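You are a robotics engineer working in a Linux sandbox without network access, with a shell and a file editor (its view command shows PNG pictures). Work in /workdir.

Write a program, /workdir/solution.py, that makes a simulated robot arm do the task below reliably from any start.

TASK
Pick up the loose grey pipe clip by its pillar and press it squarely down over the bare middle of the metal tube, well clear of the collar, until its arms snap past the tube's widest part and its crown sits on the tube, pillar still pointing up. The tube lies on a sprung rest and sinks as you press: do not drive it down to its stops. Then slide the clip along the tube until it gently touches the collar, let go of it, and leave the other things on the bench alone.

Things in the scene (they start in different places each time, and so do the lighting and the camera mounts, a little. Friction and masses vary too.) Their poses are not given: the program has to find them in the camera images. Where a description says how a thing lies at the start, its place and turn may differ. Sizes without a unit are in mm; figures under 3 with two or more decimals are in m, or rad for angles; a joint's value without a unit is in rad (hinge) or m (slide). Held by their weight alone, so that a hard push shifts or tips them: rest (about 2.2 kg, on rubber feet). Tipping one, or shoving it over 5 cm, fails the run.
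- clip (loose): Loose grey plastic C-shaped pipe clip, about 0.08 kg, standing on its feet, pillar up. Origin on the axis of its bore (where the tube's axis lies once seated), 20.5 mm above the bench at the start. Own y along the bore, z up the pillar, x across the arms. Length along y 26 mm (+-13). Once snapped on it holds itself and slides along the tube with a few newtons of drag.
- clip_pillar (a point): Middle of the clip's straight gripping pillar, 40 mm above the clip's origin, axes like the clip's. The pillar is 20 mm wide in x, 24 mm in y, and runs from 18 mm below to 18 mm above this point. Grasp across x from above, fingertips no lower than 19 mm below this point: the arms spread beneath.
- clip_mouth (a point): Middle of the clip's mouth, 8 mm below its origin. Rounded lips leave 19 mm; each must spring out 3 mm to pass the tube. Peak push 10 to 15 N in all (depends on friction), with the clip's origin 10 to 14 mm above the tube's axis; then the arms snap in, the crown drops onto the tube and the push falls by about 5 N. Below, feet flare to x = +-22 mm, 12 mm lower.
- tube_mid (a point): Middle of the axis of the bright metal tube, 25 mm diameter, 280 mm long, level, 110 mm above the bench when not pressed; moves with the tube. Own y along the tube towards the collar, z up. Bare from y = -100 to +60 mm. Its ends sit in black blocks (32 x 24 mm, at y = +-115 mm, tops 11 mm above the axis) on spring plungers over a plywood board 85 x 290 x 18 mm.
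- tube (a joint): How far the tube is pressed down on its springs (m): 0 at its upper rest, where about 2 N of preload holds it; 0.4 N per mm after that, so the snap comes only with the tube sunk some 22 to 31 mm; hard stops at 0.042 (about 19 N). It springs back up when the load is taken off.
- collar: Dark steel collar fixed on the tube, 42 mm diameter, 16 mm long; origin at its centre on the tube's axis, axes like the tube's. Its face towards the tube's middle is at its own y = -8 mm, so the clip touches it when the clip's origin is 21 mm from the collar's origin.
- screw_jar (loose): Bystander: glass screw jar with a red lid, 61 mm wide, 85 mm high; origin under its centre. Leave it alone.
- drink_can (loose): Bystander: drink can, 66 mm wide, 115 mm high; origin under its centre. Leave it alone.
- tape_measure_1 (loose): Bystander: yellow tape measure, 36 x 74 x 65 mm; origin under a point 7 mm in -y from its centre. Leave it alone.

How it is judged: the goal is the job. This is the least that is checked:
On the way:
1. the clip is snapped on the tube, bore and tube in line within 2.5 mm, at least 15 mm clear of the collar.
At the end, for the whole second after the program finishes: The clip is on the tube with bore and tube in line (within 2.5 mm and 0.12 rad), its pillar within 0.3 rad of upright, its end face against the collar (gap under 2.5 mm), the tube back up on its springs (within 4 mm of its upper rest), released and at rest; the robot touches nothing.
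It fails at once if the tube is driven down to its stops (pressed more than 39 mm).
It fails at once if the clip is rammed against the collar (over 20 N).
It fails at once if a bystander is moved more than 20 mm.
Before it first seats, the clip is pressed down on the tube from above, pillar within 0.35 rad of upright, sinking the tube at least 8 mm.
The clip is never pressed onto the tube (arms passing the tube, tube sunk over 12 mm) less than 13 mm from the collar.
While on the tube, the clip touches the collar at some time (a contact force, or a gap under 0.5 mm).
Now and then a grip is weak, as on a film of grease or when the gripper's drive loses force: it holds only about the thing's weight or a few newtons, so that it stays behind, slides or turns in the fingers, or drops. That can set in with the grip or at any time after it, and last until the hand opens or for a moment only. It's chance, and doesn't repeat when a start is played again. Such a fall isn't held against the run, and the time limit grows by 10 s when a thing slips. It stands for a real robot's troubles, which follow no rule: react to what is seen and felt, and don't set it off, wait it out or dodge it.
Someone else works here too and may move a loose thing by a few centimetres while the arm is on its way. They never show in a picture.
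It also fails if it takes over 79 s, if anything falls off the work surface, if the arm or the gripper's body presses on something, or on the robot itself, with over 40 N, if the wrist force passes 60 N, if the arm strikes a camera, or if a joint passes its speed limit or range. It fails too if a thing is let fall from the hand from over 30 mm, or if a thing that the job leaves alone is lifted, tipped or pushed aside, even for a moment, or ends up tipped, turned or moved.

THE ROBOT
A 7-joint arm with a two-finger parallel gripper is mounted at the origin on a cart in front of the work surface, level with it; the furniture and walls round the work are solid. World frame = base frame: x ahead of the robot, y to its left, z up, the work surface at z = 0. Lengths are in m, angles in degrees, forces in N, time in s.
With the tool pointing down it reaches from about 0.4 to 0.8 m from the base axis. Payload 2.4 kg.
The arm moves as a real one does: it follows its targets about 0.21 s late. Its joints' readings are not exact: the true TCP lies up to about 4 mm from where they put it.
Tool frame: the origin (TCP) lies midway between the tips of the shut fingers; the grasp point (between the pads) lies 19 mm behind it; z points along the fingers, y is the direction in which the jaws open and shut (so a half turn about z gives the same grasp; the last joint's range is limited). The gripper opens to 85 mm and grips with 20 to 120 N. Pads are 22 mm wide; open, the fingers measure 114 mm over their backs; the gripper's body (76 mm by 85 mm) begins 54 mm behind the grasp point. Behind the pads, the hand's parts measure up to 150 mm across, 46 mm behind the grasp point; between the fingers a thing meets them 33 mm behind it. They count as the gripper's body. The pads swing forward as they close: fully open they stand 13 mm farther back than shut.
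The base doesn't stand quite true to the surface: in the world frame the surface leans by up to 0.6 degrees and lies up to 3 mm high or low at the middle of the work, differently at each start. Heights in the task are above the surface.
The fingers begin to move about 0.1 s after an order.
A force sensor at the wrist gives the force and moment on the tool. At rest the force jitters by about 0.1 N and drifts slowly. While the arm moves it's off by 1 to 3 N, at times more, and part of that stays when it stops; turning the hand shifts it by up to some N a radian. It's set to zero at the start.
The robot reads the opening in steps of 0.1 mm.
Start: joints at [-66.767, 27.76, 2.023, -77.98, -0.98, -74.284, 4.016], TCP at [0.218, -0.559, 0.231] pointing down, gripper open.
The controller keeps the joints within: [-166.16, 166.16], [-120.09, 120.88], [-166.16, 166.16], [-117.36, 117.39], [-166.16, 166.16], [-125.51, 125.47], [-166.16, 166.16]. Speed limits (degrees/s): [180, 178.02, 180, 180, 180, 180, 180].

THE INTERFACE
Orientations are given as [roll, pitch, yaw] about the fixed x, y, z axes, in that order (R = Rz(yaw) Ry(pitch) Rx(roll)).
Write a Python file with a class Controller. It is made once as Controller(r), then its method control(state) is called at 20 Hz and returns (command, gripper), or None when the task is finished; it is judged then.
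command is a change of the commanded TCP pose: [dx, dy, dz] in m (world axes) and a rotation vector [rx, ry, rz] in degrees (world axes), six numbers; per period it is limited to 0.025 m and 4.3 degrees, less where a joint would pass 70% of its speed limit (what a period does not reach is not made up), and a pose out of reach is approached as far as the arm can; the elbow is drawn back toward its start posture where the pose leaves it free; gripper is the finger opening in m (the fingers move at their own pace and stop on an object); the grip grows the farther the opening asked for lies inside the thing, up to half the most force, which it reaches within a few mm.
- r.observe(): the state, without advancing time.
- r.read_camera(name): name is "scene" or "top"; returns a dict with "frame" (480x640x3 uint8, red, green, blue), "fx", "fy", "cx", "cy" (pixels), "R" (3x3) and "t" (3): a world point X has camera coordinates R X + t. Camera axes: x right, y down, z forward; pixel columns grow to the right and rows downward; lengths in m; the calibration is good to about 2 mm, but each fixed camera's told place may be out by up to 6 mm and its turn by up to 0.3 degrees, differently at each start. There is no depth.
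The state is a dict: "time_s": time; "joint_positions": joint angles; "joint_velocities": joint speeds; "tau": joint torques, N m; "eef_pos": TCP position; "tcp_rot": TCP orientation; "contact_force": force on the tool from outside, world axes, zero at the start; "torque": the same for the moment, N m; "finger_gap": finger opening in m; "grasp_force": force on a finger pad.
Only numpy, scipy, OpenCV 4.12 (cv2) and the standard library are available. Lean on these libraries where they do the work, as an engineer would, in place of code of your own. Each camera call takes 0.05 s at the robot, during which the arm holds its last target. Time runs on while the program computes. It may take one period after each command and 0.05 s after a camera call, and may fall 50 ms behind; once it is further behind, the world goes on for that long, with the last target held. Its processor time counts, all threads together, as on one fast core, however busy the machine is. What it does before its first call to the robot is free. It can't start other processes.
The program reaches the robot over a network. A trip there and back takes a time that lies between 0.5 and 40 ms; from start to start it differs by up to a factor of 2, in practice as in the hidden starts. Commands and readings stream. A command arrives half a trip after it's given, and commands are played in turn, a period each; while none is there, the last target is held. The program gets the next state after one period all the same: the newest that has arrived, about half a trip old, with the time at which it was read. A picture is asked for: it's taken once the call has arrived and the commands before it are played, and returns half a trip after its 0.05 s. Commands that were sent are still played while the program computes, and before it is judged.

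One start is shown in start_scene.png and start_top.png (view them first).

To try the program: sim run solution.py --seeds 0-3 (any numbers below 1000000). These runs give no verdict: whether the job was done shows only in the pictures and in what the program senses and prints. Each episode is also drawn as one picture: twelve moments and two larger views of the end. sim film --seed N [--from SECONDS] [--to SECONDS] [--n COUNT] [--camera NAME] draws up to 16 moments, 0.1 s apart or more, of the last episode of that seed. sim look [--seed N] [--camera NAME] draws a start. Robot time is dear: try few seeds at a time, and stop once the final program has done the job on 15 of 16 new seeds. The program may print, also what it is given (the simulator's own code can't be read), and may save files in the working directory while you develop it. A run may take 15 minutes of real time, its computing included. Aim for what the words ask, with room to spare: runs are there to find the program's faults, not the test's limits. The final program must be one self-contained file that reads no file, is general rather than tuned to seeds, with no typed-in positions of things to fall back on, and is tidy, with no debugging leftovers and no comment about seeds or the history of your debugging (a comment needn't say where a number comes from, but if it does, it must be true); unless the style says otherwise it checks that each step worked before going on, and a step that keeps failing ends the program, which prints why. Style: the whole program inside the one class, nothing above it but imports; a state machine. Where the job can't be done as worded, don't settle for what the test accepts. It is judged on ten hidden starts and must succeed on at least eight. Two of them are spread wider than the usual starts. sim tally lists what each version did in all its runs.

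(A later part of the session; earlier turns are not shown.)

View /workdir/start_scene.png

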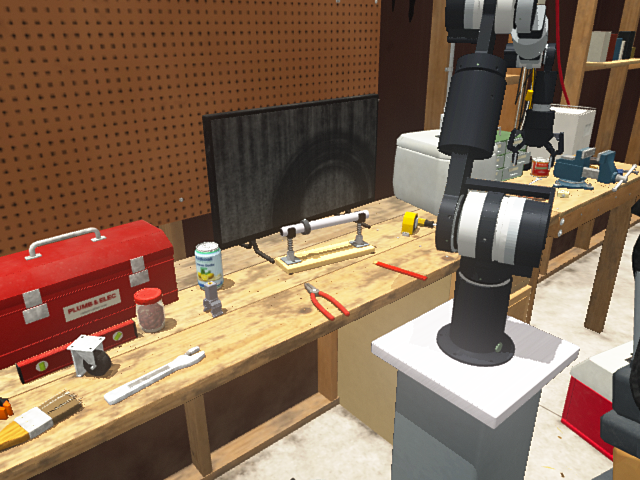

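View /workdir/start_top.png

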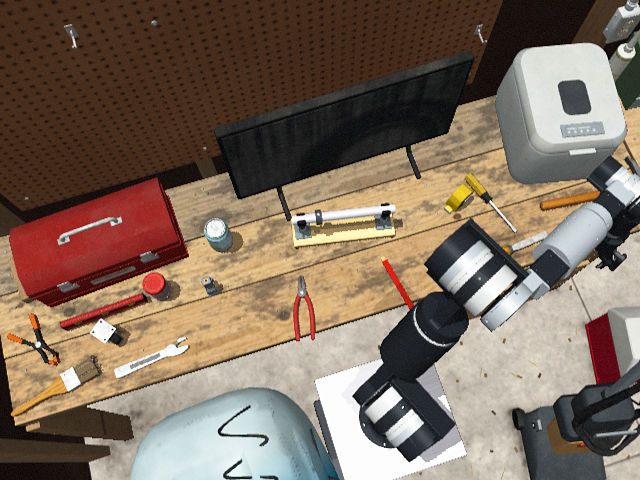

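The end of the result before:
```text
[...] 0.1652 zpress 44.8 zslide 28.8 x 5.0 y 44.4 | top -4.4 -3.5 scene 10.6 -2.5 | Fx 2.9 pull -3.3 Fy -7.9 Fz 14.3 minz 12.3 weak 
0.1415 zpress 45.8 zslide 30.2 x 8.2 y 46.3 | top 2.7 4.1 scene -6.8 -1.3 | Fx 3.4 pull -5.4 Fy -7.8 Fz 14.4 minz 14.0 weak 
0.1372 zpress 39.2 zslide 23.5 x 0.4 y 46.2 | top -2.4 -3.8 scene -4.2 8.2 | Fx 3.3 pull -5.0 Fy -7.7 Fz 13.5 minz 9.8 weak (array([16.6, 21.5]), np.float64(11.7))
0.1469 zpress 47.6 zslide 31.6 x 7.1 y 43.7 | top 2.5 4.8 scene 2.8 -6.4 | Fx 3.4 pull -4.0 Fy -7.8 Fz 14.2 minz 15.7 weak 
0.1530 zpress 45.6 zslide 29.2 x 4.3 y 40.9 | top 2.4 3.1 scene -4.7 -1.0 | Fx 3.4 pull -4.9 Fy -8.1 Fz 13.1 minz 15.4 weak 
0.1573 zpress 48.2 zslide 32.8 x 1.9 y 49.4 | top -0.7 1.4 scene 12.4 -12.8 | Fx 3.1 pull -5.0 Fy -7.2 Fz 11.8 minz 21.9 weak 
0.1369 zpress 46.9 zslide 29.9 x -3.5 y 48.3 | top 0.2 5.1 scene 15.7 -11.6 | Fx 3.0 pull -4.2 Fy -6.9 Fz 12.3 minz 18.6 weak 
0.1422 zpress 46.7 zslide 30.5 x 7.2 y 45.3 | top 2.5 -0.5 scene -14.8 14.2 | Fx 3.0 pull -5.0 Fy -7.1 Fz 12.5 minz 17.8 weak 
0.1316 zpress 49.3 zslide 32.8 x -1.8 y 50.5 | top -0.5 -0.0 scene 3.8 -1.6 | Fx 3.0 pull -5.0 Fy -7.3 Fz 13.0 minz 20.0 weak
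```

```bash
cd /workdir; awk 'length>120{print FILENAME": "FNR" "length}' solution.py; wc -l solution.py; sed -n 1,335p solution.py
```

```bash
cd /workdir; sed -n '/--- models/,$p' solution.py
```

```text
866 solution.py
"""Snap the pipe clip onto the sprung tube and slide it up to the collar."""
from collections import Counter, deque
from itertools import product
from types import SimpleNamespace

import cv2
import numpy as np
from scipy.optimize import least_squares
from scipy.spatial.transform import Rotation


class Controller:
    """State machine. Each state is a generator that yields one hand target per period
    and returns the next state.

    The cameras place things to within about a centimetre; centring on the tube, the snap
    and the touch on the collar are done by feel. A hand pose is [x, y, z, yaw, tilt], the
    tilt being about the jaw axis, with 0 pointing straight down.
    """

    DT = 0.05
    MAX_TRIES = 4
    UP = np.array([0.0, 0.0, 1.0])

    # Things (m).
    CLIP_HEIGHT = 0.0205          # origin of the standing clip above the bench
    PERCH_HEIGHT = 0.018          # clip origin above the axis when its lips rest on the tube
    TUBE_HEIGHT = 0.110
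    COLLAR_Y = 0.068              # collar centre along the tube
    TOUCH_Y = COLLAR_Y - 0.021    # clip origin along the tube when it meets the collar

    # Arm and hand (m).
    SHOULDER, UPPER_ARM, FOREARM, WRIST = 0.268, 0.440, 0.407, 0.314
    REACH = (0.36, 0.80)          # things are looked for at these distances from the base
    WRIST_X_LIMIT = 0.55          # a leaning wrist stays in front of the things at the back
    BENCH_FRONT = 0.26
    GRIP_HEIGHT = 0.033           # TCP above the clip's origin
    OPEN = 0.050
    MARGIN = 0.012                # room kept between the hand and other things
    TRAVEL_Z = 0.210              # the carried clip clears the can and the collar

    # Forces (N).
    CLIP_WEIGHT = 0.8
    CENTRE_FORCE = 4.0
    PRESS_LIMIT = 15.8            # 34.5 mm of sink
    MOST_DRAG = 6.0               # assumed until the drag has been felt
    FIRM_GRIP = 40.0
    SPRING = 400.0                # N/m

    def __init__(self, r):
        self.robot = r
        self.clip_parts = self.clip_model()
        self.hand_points = self.hand_model()
        self.state = self.target = self.commanded = self.start_azimuth = None
        self.opening = self.OPEN
        self.readings = deque(maxlen=3)
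        self.zero = np.zeros(3)
        self.tube = self.clip = self.on_tube = self.obstacles = None
        self.first_views = self.free_wood = None
        self.grasp_pose = self.drop_pose = None
        self.across = None        # the hand's sideways offset from the tube as seen, found by feel
        self.drag = None
        self.fresh_grip = self.touched = False
        self.tries = Counter()
        self.machine = self.run()

    def control(self, state):
        self.state = state
        self.readings.append(state["contact_force"])
        if self.target is None:
            self.commanded = self.measured()
            self.target = np.r_[state["eef_pos"], state["tcp_rot"][2], 0]
            self.start_azimuth = self.azimuth(self.target)
        target = next(self.machine, None)
        if target is None:
            return None
        self.target = target
        position, rotation = self.commanded
        step = self.capped(target[:3] - position, 0.024)
        turn = self.capped((self.hand_rotation(target) * rotation.inv()).as_rotvec(degrees=True), 4.0)
        self.commanded = position + step, Rotation.from_rotvec(turn, degrees=True) * rotation
        return np.r_[step, turn], self.opening

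    def run(self):
        step = self.survey
        while step is not None:
            self.report(step.__name__)
            step = yield from step()

    def report(self, text):
        print(f"{self.state['time_s']:5.1f} s  {text}")

    def retry(self, reason, step):
        """Go on to `step`, unless the same thing has gone wrong too often."""
        self.tries[reason] += 1
        if self.tries[reason] >= self.MAX_TRIES:
            self.report(f"giving up: {reason}")
            return None
        self.report(reason)
        return step

    # ------------------------------------------------------------------ states

    def survey(self):
        """With the arm out of the way, find everything and decide what is left to do."""
        yield from self.hold(self.DT)
        views = [self.look("top"), self.look("scene")]
        if self.tube is None:
            self.tube, self.first_views = self.find_tube(views), views
            if self.tube is None:
                return self.retry("tube not found", self.survey)
        self.on_tube = self.find_clip_on_tube(views) if self.across is not None else None
        if self.on_tube is not None:
            along, roll, lift = self.on_tube
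            if self.touched and along > self.TOUCH_Y - 0.003 and abs(roll) < 10 and lift == 0:
                self.report("done: the clip is on the tube, upright and against the collar")
                return None
            return self.retry("the clip is on the tube but not yet in its place", self.retake)
        self.clip = self.find_clip(views)
        if self.clip is None:
            return self.retry("clip not found", self.withdraw)
        self.obstacles = self.find_obstacles(views[0])
        self.free_wood = self.find_free_wood(views[0])
        return self.approach

    def approach(self):
        """Choose a grasp, hover over it, and make sure that the clip is still there."""
        plan = self.plan_standing() if self.standing(self.clip.R) else self.plan_lying()
        if plan is None:
            return self.retry("no room to grasp the clip", self.withdraw)
        self.grasp_pose, self.drop_pose = plan
        yield from self.fly_to(self.grasp_pose)
        yield from self.move(self.raised(self.grasp_pose[2] + 0.058))
        if not self.clip_in_place(self.look("scene")):
            return self.retry("the clip is not where it was", self.withdraw)
        return self.grasp

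    def grasp(self):
        yield from self.set_opening(self.OPEN)
        standing = self.standing(self.clip.R)
        arrived = yield from self.lower(self.grasp_pose[2], 0.05 if standing else 0.035)
        # Beside a lying clip the fingertips may just reach the bench.
        if not arrived and (standing or self.target[2] > self.grasp_pose[2] + 0.005):
            return self.retry("the fingers met something on the way down", self.withdraw)
        yield from self.set_opening(0)
        if not self.holding(across_x=self.drop_pose is None):
            return self.retry("the grasp missed the pillar", self.withdraw)
        return self.lift

    def lift(self):
        """Lift the clip; if the grip goes slack meanwhile, put it back and grasp anew."""
        just_a_shift = self.drop_pose is not None and np.allclose(self.drop_pose[3:], self.grasp_pose[3:])
        height = self.grasp_pose[2] + 0.012 if just_a_shift else self.TRAVEL_Z
        if (yield from self.guarded(self.move(self.raised(height), settle=0), self.firm)):
            return self.carry if self.drop_pose is None else self.set_down
        yield from self.hold(0.2)
        if not self.holding(across_x=False):
            return self.retry("the clip slipped out of the hand", self.withdraw)
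        yield from self.move(self.raised(min(self.target[2], self.grasp_pose[2] + 0.02)), settle=0.2)
        yield from self.lower(self.grasp_pose[2], 0.012)
        return self.retry("the grip went slack", self.grasp)

    def set_down(self):
        """Leave the clip on a free spot, in a pose that is better to grasp."""
        drop, clip = self.drop_pose, self.clip
        motions = [self.fly_to(drop)] if self.target[2] > self.TRAVEL_Z - 0.01 else []
        for motion in motions + [self.move(drop + [0, 0, 0.010, 0, 0])]:
            if not (yield from self.guarded(motion, lambda: self.holding(across_x=False))):
                return self.retry("the clip slipped out of the hand", self.withdraw)
        yield from self.lower(drop[2] - 0.008, 0.008)
        turn = self.hand_rotation(drop) * self.hand_rotation(self.grasp_pose).inv()
        R, p = turn.as_matrix() @ clip.R, drop[:3] + turn.apply(clip.p - self.grasp_pose[:3])
        if self.standing(R):
            R, p[2] = self.turned(self.azimuth(R[:, 0])), clip.bench + self.CLIP_HEIGHT
        clip.R, clip.p, clip.least_score, clip.slack = R, p, 0.6, 5
        yield from self.let_go()
        return self.retry("the clip had to be set down and taken again", self.approach)

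    def carry(self):
        self.across, self.touched = self.across or 0.0, False
        above = np.r_[self.tube.p, self.nearest_yaw(self.tube.yaw + 90, self.tube.p), 0]
        if not (yield from self.guarded(self.fly_to(above), self.holding)):
            return self.retry("the clip slipped out of the hand", self.withdraw)
        yield from self.hold(0.35)
        yield from self.tare()
        return self.centre

    def centre(self):
        """Lower the clip's flared feet onto the tube and let them steer it to the middle."""
        perch = self.GRIP_HEIGHT + self.PERCH_HEIGHT
        while self.force()[2] < 1.5 and self.hand()[2] > perch - 0.008 and self.holding():
            yield self.nudged(z=-0.03 if self.hand()[2] > perch + 0.022 else -0.012)
        history = deque(maxlen=8)
        for _ in range(round(10 / self.DT)):
            f, sunk = self.force(), perch - self.hand()[2]
            history.append(f)
            self.across = self.hand()[0]
            mean = np.mean(history, axis=0)
            centred = len(history) == history.maxlen and np.hypot(mean[0], f[0]) < 0.8
            if not self.holding():
                return self.retry("the clip slipped out of the hand", self.withdraw)
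            if sunk > 0.012 or (centred and not self.firm()):
                return self.retry("the clip slides up in the fingers", self.regrip)
            if centred and mean[2] > self.CENTRE_FORCE - 0.7:
                if sunk < -0.006:
                    return self.retry("the clip has slid down in the fingers", self.regrip)
                return self.press
            yield self.nudged(x=self.give_way(0.002), z=np.clip(0.004 * (f[2] - self.CENTRE_FORCE), -0.01, 0.01))
        return self.retry("the clip does not centre on the tube", self.regrip)

    def press(self):
        """Push until the force falls. The force also tells how far the tube has sunk."""
        start_z, start_force = self.hand()[2], self.force()[2]
        peak = start_force
        self.fresh_grip = False
        while True:
            push = self.force()[2]
            peak = max(peak, push)
            expected = start_force + self.SPRING * (start_z - self.hand()[2])
            if peak > 9 and push < peak - 2.5:
                self.report(f"the push falls from {peak:.1f} N")
                return self.check_seat
            if push > self.PRESS_LIMIT:
                return self.retry("no snap within the tube's travel", self.regrip)
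            if not self.firm() or push < expected - (3 if peak <= 9 else 7):
                return self.retry("the clip slides up in the fingers", self.regrip)
            yield self.nudged(x=self.give_way(), z=-np.interp(push, [8, 14], [0.011, 0.004]))

    def check_seat(self):
        """Let the tube up and pull lightly: only a clip that is snapped on resists.
        A slip in the fingers can feel just like the snap."""
        yield from self.unload()
        rest_pose, rest_z = self.target, self.hand()[2]
        while self.hand()[2] < rest_z + 0.006 and self.holding():
            if self.force()[2] < -1.2:
                self.across, _, height = self.hand()
                yield self.raised(self.state["eef_pos"][2] - 0.002)
                yield from self.hold(0.3)
                if height < self.GRIP_HEIGHT - 0.007:
                    return self.retry("the fingertips are too low to pass the collar", self.regrip)
                return self.slide
            yield self.nudged(x=self.give_way(), z=0.0015 if self.force()[2] > 0.5 else 0.004)
        if not self.holding():
            return self.retry("the clip slipped out of the hand", self.withdraw)
        if self.fresh_grip and self.firm():
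            return self.centre
        yield from self.move(rest_pose)
        return self.retry("the clip does not hold against a pull", self.regrip)

    def regrip(self):
        """Take a new grip on a clip that rests on the tube. The fingers open only so far that
        they still keep it upright, and close at a height that suits it seated or not."""
        yield from self.unload()
        yield from self.set_opening(0.028)
        shift = self.move(self.raised(self.tube.p[2] + self.GRIP_HEIGHT + 0.011), speed=0.025, settle=0.2)
        if not (yield from self.guarded(shift, lambda: self.force()[2] < 3.5)):
            return self.retry("the fingers met something on the way down", self.withdraw)
        yield from self.set_opening(0)
        self.fresh_grip = True
        if not self.holding():
            return self.retry("the clip slipped out of the hand", self.withdraw)
        return self.check_seat

    def retake(self):
        """Grasp the clip where it is on the tube. If it leans, straddle it first and push it upright."""
        along, roll, lift = self.on_tube
        point = self.tube.p + self.tube.R @ [self.across, along, self.GRIP_HEIGHT + lift]
        upright = np.r_[point, self.nearest_yaw(self.tube.yaw + 90, point), 0]
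        sway = (0.058 + lift) * np.sin(np.radians(roll))
        sag = (0.040 + lift) * (1 - np.cos(np.radians(roll)))
        astride = upright + np.r_[self.tube.R @ [sway / 2, 0, -min(sag, 0.012 + lift)], 0, 0]
        yield from self.set_opening(min(0.044 + abs(sway), 0.085))
        yield from self.fly_to(astride)
        yield from self.hold(0.35)
        if not (yield from self.lower(astride[2], 0.04)):
            return self.retry("the fingers met something on the way down", self.withdraw)
        yield from self.move(np.r_[upright[:2], astride[2:]], speed=0.03, settle=0)
        yield from self.set_opening(0.040)
        yield from self.move(upright, speed=0.03, settle=0.2)
        yield from self.set_opening(0)
        if not self.holding():
            return self.retry("the grasp missed the pillar", self.withdraw)
        self.zero = self.zero - self.CLIP_WEIGHT * self.UP   # as if tared with the clip in hand
        self.fresh_grip = True
        return self.check_seat

    def slide(self):
        """Push the clip along, the tube held just off its upper rest, until the drag rises."""
        pushes, start_z, self.touched = [], self.hand()[2], False
        while self.hand()[1] < self.TOUCH_Y + 0.020:
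            f = self.force()
            pushes.append(-f[1])
            if not self.holding() or self.hand()[2] < start_z - 0.006:
                return self.retry("the fingers slide on the clip", self.withdraw)
            if not self.firm():
                return self.retry("the grip went slack", self.regrip)
            if len(pushes) >= 35:
                self.drag = max(self.drag or 2.0, np.median(pushes[-25:-10]))
            if pushes[-1] > (self.drag or self.MOST_DRAG) + 2.5:
                self.touched = True
                yield self.nudged(y=-0.001 / self.DT)
                yield from self.hold(0.3)
                return self.withdraw
            yield self.nudged(x=self.give_way(), y=0.010 if self.hand()[1] < self.TOUCH_Y - 0.016 else 0.004,
                              z=np.clip(0.002 * (f[2] - 3), -0.004, 0.004))
        return self.retry("the collar was not felt", self.withdraw)

    def withdraw(self):
        """Let go and swing towards the start, out of the cameras' way."""
        yield from self.let_go()
        azimuth = max(self.azimuth(self.target) - 60, self.start_azimuth)
        yaw = self.target[3] + azimuth - self.azimuth(self.target)
        yield from self.fly_to(np.r_[0.5 * self.turned(azimuth)[:, 0], yaw, 0])
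        yield from self.hold(0.3)
        return self.survey

    # ---------------------------------------------------------- grasp planning
    # A plan is the hand pose for the grasp and, unless that is the grasp to press with,
    # the hand pose at which to set the clip down again.

    @staticmethod
    def standing(R):
        return R[2, 2] > 0.5

    def plan_standing(self):
        p, yaw = self.clip.p, self.azimuth(self.clip.R[:, 0])
        direct, crosswise = (np.r_[p + self.GRIP_HEIGHT * self.UP, self.nearest_yaw(yaw + turn, p), 0]
                             for turn in (90, 0))
        if self.clearance(direct) > self.MARGIN:
            return direct, None
        # Too tight for the knuckles: take it the other way round and draw it clear.
        shifts = [np.r_[self.turned(angle)[:2, 0] * distance, 0, 0, 0]
                  for distance in (0.03, 0.045) for angle in range(0, 360, 30)]
        shifts = [shift for shift in shifts if self.free(p + shift[:3], 0.04) and self.reachable(direct + shift)]
```

```text
    # ------------------------------------------------------------------ models
    # A model is a list of (corner points of a convex part, shade), painted in order.

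    @staticmethod
    def prism(outline, y0, y1):
        """An (x, z) outline drawn out along y; mm in, m out."""
        return np.array([[x, y, z] for x, z in outline for y in (y0, y1)]) / 1000

    @staticmethod
    def circle(radius):
        angles = np.arange(16) * np.pi / 8
        return radius * np.c_[np.cos(angles), np.sin(angles)]

    def post(self, outline, z0, z1):
        """An (x, y) outline drawn out along z; mm in, m out."""
        return self.prism(outline, z0, z1)[:, [0, 2, 1]]

    def clip_model(self):
        outer = np.array([[0, 18], [15.8, 13.1], [19, 3], [17.6, -4], [12.5, -8.8], [21.7, -18.2]])
        inner = np.array([[0, 14], [11.6, 12.7], [16, 3], [14.1, -3], [10.3, -8.3], [19.9, -20.2]])
        parts = [(self.prism(np.r_[outer[k:k + 2], inner[k:k + 2]] * [side, 1], -13, 13), 1)
                 for side in (1, -1) for k in range(5)]
        pillar = [(sx * x, sy * y) for x, y in ((9.5, 9.5), (7.5, 11.5)) for sx in (1, -1) for sy in (1, -1)]
        return parts + [(self.post(pillar, 14, 58), 1), (self.post(self.circle(5.5), 58, 58), 0)]

    def clip_corners(self, clip):
        return np.concatenate([points for points, _ in self.clip_parts]) @ clip.R.T + clip.p

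    @staticmethod
    def hand_model():
        """Points on the outside of the open hand and the wrist, in the tool frame."""
        back = np.arange(0, 360, 6)
        stations = [0, 36, 42, 64, 72, 100, 130, 150, 250, 270]
        thick = np.interp(back, stations, [11, 11, 14, 20, 38, 38, 38, 45, 45, 100])
        wide = np.interp(back, stations, [40, 40, 54, 62, 64, 68, 45, 45, 45, 100])
        return np.concatenate([np.c_[a * thick, b * wide, -back] for a, b in
                               ((1, 0), (-1, 0), (0.4, 1), (-0.4, 1), (0.4, -1), (-0.4, -1),
                                (1, 0.6), (-1, 0.6), (1, -0.6), (-1, -0.6))]) / 1000

    def tube_model(self, view, R, p):
        """The tube's bright parts as seen from one camera."""
        eye = R.T @ (view.eye - p)
        tube, collar, side = self.circle(12.5), 1000 * self.COLLAR_Y, np.sign(eye[0])
        near = (collar + 8, 140) if eye[1] > self.COLLAR_Y else (-140, collar - 8)
        end = 140 * np.sign(eye[1])
        cheek = [(side * x, z) for x in (10, 16) for z in (-14, 11)]
        return [(self.prism(tube, -140, 140), 1),
                (self.prism(self.circle(21), collar - 8, collar + 8), 0),
                (self.prism(tube, *near), 1),
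                (self.prism(self.circle(11), end, end), 0),
                (self.prism(cheek, -125, -105), 0),
                (self.prism(cheek, 105, 125), 0)]

    # ------------------------------------------------------------------ vision

    @staticmethod
    def ramp(values, low, high):
        return np.clip((values - low) / (high - low), 0, 1)

    @staticmethod
    def turned(yaw):
        return Rotation.from_euler("z", yaw, degrees=True).as_matrix()

    @staticmethod
    def project(view, points):
        q = points @ view.R.T + view.t
        return q[..., :2] / q[..., 2:] * [view.fx, view.fy] + [view.cx, view.cy]

    @staticmethod
    def on_level(view, pixels, z):
        """Where the rays through the pixels reach the height z."""
        xy = (np.asarray(pixels, float) - [view.cx, view.cy]) / [view.fx, view.fy]
        rays = np.concatenate([xy, np.ones_like(xy[..., :1])], axis=-1) @ view.R
        return view.eye + rays * (z - view.eye[2]) / rays[..., 2:]

    def look(self, name):
        return self.prepare(self.robot.read_camera(name))

    def prepare(self, picture):
        """Add colour maps to a picture. Blue over red, relative to the bench's wood, tells
        grey things from wood in light and shadow alike."""
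        view = SimpleNamespace(**picture)
        view.eye = -view.R.T @ view.t
        colour = view.frame.astype(np.float32) + 4
        ratio = colour[..., 2] / colour[..., 0]
        x, y = np.mgrid[0.35:0.6:20j, -0.2:0.45:40j]
        u, v = self.project(view, np.stack([x, y, 0 * x], axis=-1)).astype(int).T
        view.ratio = ratio / np.median(ratio[v.clip(0, 479), u.clip(0, 639)])
        # Over-exposed wood has a high ratio too, but stays yellow.
        glare = self.ramp(colour[..., 0], 240, 255) * self.ramp(colour[..., 0] - colour[..., 2], 25, 45)
        view.grey = self.ramp(view.ratio, 1.14, 1.30) * self.ramp(view.ratio, 2.3, 2.1) * (1 - glare)
        view.white = self.ramp(view.ratio, 1.25, 1.40) * self.ramp(colour[..., 2], 100, 160)
        return view

    def window(self, view, image, point, size):
        """A smoothed patch of the image round a world point, and the patch's corner."""
        corner = np.round(self.project(view, point) - np.array(size) / 2)
        patch = cv2.getRectSubPix(image.astype(np.float32), size, tuple(corner + (np.array(size) - 1) / 2))
        return cv2.GaussianBlur(patch, (0, 0), 0.8), corner

    def render(self, view, parts, R, p, corner, shape):
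        fine = 4
        image = np.zeros((shape[0] * fine, shape[1] * fine), np.uint8)
        for points, shade in parts:
            pixels = (self.project(view, points @ R.T + p) - corner + 0.5) * fine - 0.5
            hull = cv2.convexHull(np.round(16 * pixels).astype(np.int32))
            cv2.fillConvexPoly(image, hull, 255 * shade, cv2.LINE_8, 4)
        image = cv2.resize(image, shape[::-1], interpolation=cv2.INTER_AREA)
        return cv2.GaussianBlur(image.astype(np.float32) / 255, (0, 0), 0.8)

    def match(self, view, window, parts, R, p, slack):
        """Best correlation of the model and a narrow band round it with the window, and the
        pixel shift that gives it."""
        patch, corner = window
        model = self.render(view, parts, R, p, corner + slack, tuple(np.array(patch.shape) - 2 * slack))
        band = cv2.dilate((model > 0.3).astype(np.uint8), np.ones((7, 7))).astype(np.float32)
        kernel = band * (model - model.sum() / max(band.sum(), 1))
        overlap, total, squares = (cv2.matchTemplate(image, template, cv2.TM_CCORR) for image, template in
                                   ((patch, kernel), (patch, band), (patch * patch, band)))
        # The floor on the patch's variance keeps faint patterns from scoring well.
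        energy = np.sum(kernel ** 2) + 1e-6
        variance = np.maximum(squares - total ** 2 / max(band.sum(), 1), 0.5 * energy)
        _, score, _, place = cv2.minMaxLoc(overlap / np.sqrt(variance * energy))
        return score, np.array(place, float) - slack

    def refine(self, views, windows, models, R, p, shifts, degrees_per_pixel):
        """Fit one turn about the vertical and a pixel shift per camera. Returns the rotation
        and the origin's pixel in each picture."""
        def residual(x):
            turn = self.turned(x[0] * degrees_per_pixel) @ R
            return np.concatenate([
                (self.render(view, parts, turn, p, corner - shift, patch.shape) - patch).ravel()
                for view, (patch, corner), parts, shift in zip(views, windows, models, x[1:].reshape(-1, 2))])

        def jacobian(x):
            return np.stack([(residual(x + h) - residual(x - h)) / 0.6 for h in 0.3 * np.eye(len(x))], axis=1)

        x = least_squares(residual, np.r_[0, np.ravel(shifts)], jacobian, max_nfev=7).x
        pixels = [self.project(view, p) + shift for view, shift in zip(views, x[1:].reshape(-1, 2))]
        return self.turned(x[0] * degrees_per_pixel) @ R, pixels

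    def triangulate(self, views, pixels, z):
        """The point that best fits the cameras' rays and its known height, each weighted by
        its expected error."""
        def residual(p):
            errors = [(p[2] - z) / 0.0025]
            for view, pixel in zip(views, pixels):
                distance = np.linalg.norm(p - view.eye)
                sigma = np.hypot(0.003, 0.002 * distance)
                errors.extend((self.project(view, p) - pixel) * distance / view.fx / sigma)
            return errors
        return least_squares(residual, self.on_level(views[0], pixels[0], z)).x

    def within_reach(self, point):
        return point[0] > self.BENCH_FRONT and self.REACH[0] < np.hypot(*point[:2]) < self.REACH[1]

    def grey_spots(self, top):
        """The places within reach that look most like a grey spot of the clip's size."""
        response = cv2.GaussianBlur(top.grey, (0, 0), 4) - cv2.GaussianBlur(top.grey, (0, 0), 8)
        peaks = np.argwhere((response == cv2.dilate(response, np.ones((13, 13)))) & (response > 0.1))
        peaks = peaks[np.argsort(-response[tuple(peaks.T)])]
        return [point for point in self.on_level(top, peaks[:, ::-1], 0.035) if self.within_reach(point)][:12]

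    def blobs(self, view, mask, z, smallest, largest):
        """For each blob of the right pixel count within reach, its points at the height z."""
        count, labels, stats, centres = cv2.connectedComponentsWithStats(mask.astype(np.uint8))
        for k in range(1, count):
            if smallest < stats[k, cv2.CC_STAT_AREA] < largest:
                if self.within_reach(self.on_level(view, centres[k], z)):
                    yield self.on_level(view, np.argwhere(labels == k)[:, ::-1], z)

    def find_tube(self, views):
        top, found = views[0], []
        mask = cv2.morphologyEx((top.white > 0.5).astype(np.uint8), cv2.MORPH_OPEN, np.ones((4, 4)))
        for points in self.blobs(top, mask, self.TUBE_HEIGHT, 150, 1800):
            *direction, x, y = cv2.fitLine(points[:, :2].astype(np.float32), cv2.DIST_L1, 0, 1e-4, 1e-3).ravel()
            p = np.array([x, y, self.TUBE_HEIGHT])
            windows = [self.window(view, view.white, p, (190, 170)) for view in views]
            for yaw in self.azimuth(direction) + np.array([-90, 90]):
                R = self.turned(yaw)
                shift = self.match(top, windows[0], self.tube_model(top, R, p), R, p, 28)[1]
                found.append(self.fit_tube(views, R, self.on_level(top, self.project(top, p) + shift, p[2])))
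        best = max(found, key=lambda tube: tube.score, default=None)
        return best if best is not None and best.score > 0.6 else None

    def fit_tube(self, views, R, p):
        windows = [self.window(view, view.white, p, (150, 130)) for view in views]
        models = [self.tube_model(view, R, p) for view in views]
        scores, shifts = zip(*(self.match(*args, R, p, 10) for args in zip(views, windows, models)))
        if np.mean(scores) < 0.45:
            return SimpleNamespace(score=0)
        R, pixels = self.refine(views, windows, models, R, p, shifts, 1.2)
        scores = []
        for view, pixel in zip(views, pixels):
            # Judge the fit along the axis, where the dark collar tells the two ends apart.
            along = np.arange(-0.1, 0.1, 0.002)
            line = self.project(view, p + np.outer(along, R[:, 1])) + pixel - self.project(view, p)
            u, v = np.round(line).astype(int).T
            blue = view.frame[v.clip(0, 479), u.clip(0, 639), 2].astype(float)
            collar = np.sort(blue[np.abs(along - self.COLLAR_Y + 0.008) < 0.026])[:4].mean()
            contrast = 1 - collar / np.median(blue)
            scores.append(np.mean(view.white[v.clip(0, 479), u.clip(0, 639)]) * min(1, 2 * contrast))
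        return SimpleNamespace(p=self.triangulate(views, pixels, self.TUBE_HEIGHT), R=R, pixels=pixels,
                               yaw=self.azimuth(R[:, 0]), score=np.mean(scores))

    def find_clip(self, views):
        """The clip on the bench: standing, lying on an end or a side, or propped on the board."""
        top = views[0]
        spots = self.grey_spots(top)
        newly_grey = cv2.morphologyEx(top.grey - self.first_views[0].grey, cv2.MORPH_OPEN, np.ones((2, 2))) > 0.5
        arrivals = [points.mean(axis=0) for points in self.blobs(top, newly_grey, 0.02, 60, 500)]
        # Axis and angle by which it is tipped, and its origin's height, for each way to rest.
        rests = [("x", 0, self.CLIP_HEIGHT), ("x", 90, 0.013), ("y", 99, 0.019), ("x", 110, 0.031), ("y", 115, 0.034)]
        best = SimpleNamespace(score=0.7)
        for axis, angle, height in rests:
            rest = Rotation.from_euler(axis, angle, degrees=True).as_matrix()
            for centre in arrivals if angle else spots:
                windows = [self.window(view, view.grey, centre, (60, 66)) for view in views]
                for yaw in range(0, 360 if angle else 180, 15):
                    R = self.turned(yaw) @ rest
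                    p = np.r_[centre[:2] - 0.02 * R[:2, 2], height]
                    scores, shifts = zip(*(self.match(view, window, self.clip_parts, R, p, 9)
                                           for view, window in zip(views, windows)))
                    score = 0.6 * scores[0] + 0.4 * scores[1]
                    if score > best.score:
                        best = SimpleNamespace(score=score, windows=windows, R=R, p=p, shifts=shifts,
                                               hidden=scores[1] < 0.55)
            if not angle and best.score > 0.9:
                break
        if not hasattr(best, "R"):
            return None
        # Behind the jar or the can, the clip is placed by the top camera alone.
        used = views[:1] if best.hidden else views
        R, pixels = self.refine(used, best.windows, [self.clip_parts] * 2, best.R, best.p, best.shifts[:len(used)], 6)
        p = self.triangulate(used, pixels, best.p[2])
        clip = SimpleNamespace(p=p, R=R, top_pixel=pixels[0], bench=p[2] - best.p[2], slack=20 if best.hidden else 1)
        score, clip.shift = self.sight(views[1], clip)
        clip.least_score = score - 0.2
        return clip

    def sight(self, view, clip):
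        """How well, and at which pixel shift, the clip shows near its place in one picture."""
        window = self.window(view, view.grey, clip.p + 0.018 * clip.R[:, 2], (62, 64))
        return self.match(view, window, self.clip_parts, clip.R, clip.p, 10)

    def clip_in_place(self, scene):
        score, shift = self.sight(scene, self.clip)
        return score > self.clip.least_score and np.abs(shift - self.clip.shift).max() <= self.clip.slack

    def find_clip_on_tube(self, views):
        """The clip's place along the tube, its roll about it and how far it is from seated;
        or None. The clip is painted over the first pictures, in which the tube was bare,
        and compared with the new ones."""
        tube, insert_model = self.tube, [(self.clip_parts[-1][0], 1)]
        middle, pictures = tube.p + tube.R @ [0, 0.01, 0.02], []
        for view, first, pixel in zip(views, self.first_views, tube.pixels):
            now, corner = self.window(view, view.grey, middle, (84, 76))
            bare = self.window(first, first.grey, middle, (84, 76))[0]
            pictures.append((view, now, bare, corner - pixel + self.project(view, tube.p)))

        def explained(place):
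            """How much of the change between the pictures this place accounts for, and how
            much change it would make."""
            along, roll, lift = place
            R = tube.R @ Rotation.from_euler("y", roll, degrees=True).as_matrix()
            p, gain, size = tube.p + R @ [0, along, lift], 0, 0
            for view, now, bare, corner in pictures:
                body, insert = (self.render(view, parts, R, p, corner, now.shape)
                                for parts in (self.clip_parts, insert_model))
                painted = np.maximum(bare * (1 - insert), body)
                gain += np.sum((now - bare) ** 2) - np.sum((now - painted) ** 2)
                size += np.sum((painted - bare) ** 2)
            return gain, size

        lifts = (0, self.PERCH_HEIGHT)
        along, roll, _ = max(product(np.arange(-0.016, self.TOUCH_Y + 0.006, 0.007), range(-60, 61, 15), lifts),
                             key=explained)
        place = max(product(along + np.arange(-4, 5) / 1000, roll + np.arange(-9, 10, 3), lifts), key=explained)
        gain, size = explained(place)
        return place if gain > 0.4 * size else None

    def find_obstacles(self, top):
        """The rest, the can and the jar as upright cylinders: rows of x, y, radius, height."""
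        rows = [[*(self.tube.p + along * self.tube.R[:, 1])[:2], radius, height]
                for along in np.arange(-0.12, 0.13, 0.02) for radius, height in ((0.022, 0.132), (0.045, 0.03))]
        red, green = top.frame[..., 0].astype(float), top.frame[..., 1]
        offset = self.clip.top_pixel - self.project(top, self.clip.p)
        near = np.r_[self.clip.p[:2], 0]
        for image, radius, low, height in ((top.ratio > 1.25, 33, 0, 115), (green < 0.45 * red, 30.5, 72, 85)):
            parts = [(self.post(self.circle(radius), low, height), 1)]
            score, shift = self.match(top, self.window(top, image, near, (330, 330)), parts, np.eye(3), near, 130)
            if score > 0.6:
                middle = (low + height) / 2000
                place = self.on_level(top, self.project(top, near + middle * self.UP) + shift - offset, middle)
                rows.append([*place[:2], radius / 1000, height / 1000])
        return np.array(rows)

    def find_free_wood(self, top):
        """A grid over the bench, and which of its points show nothing but wood or the clip."""
        x, y = np.mgrid[0.27:0.7:0.005, -0.1:0.6:0.005].reshape(2, -1)
        pixels = self.project(top, np.c_[x, y, 0 * x])
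        u, v = np.round(pixels).astype(int).T
        outline = self.project(top, self.clip_corners(self.clip)) + self.clip.top_pixel - self.project(top, self.clip.p)
        bare = (np.abs(top.ratio - 1) < 0.3).astype(np.uint8)
        hull = cv2.convexHull(np.round(outline).astype(np.int32))
        cv2.fillConvexPoly(bare, hull, 1)
        cv2.polylines(bare, [hull], True, 1, 4)
        return np.c_[x, y], bare[v.clip(0, 479), u.clip(0, 639)] > 0
```

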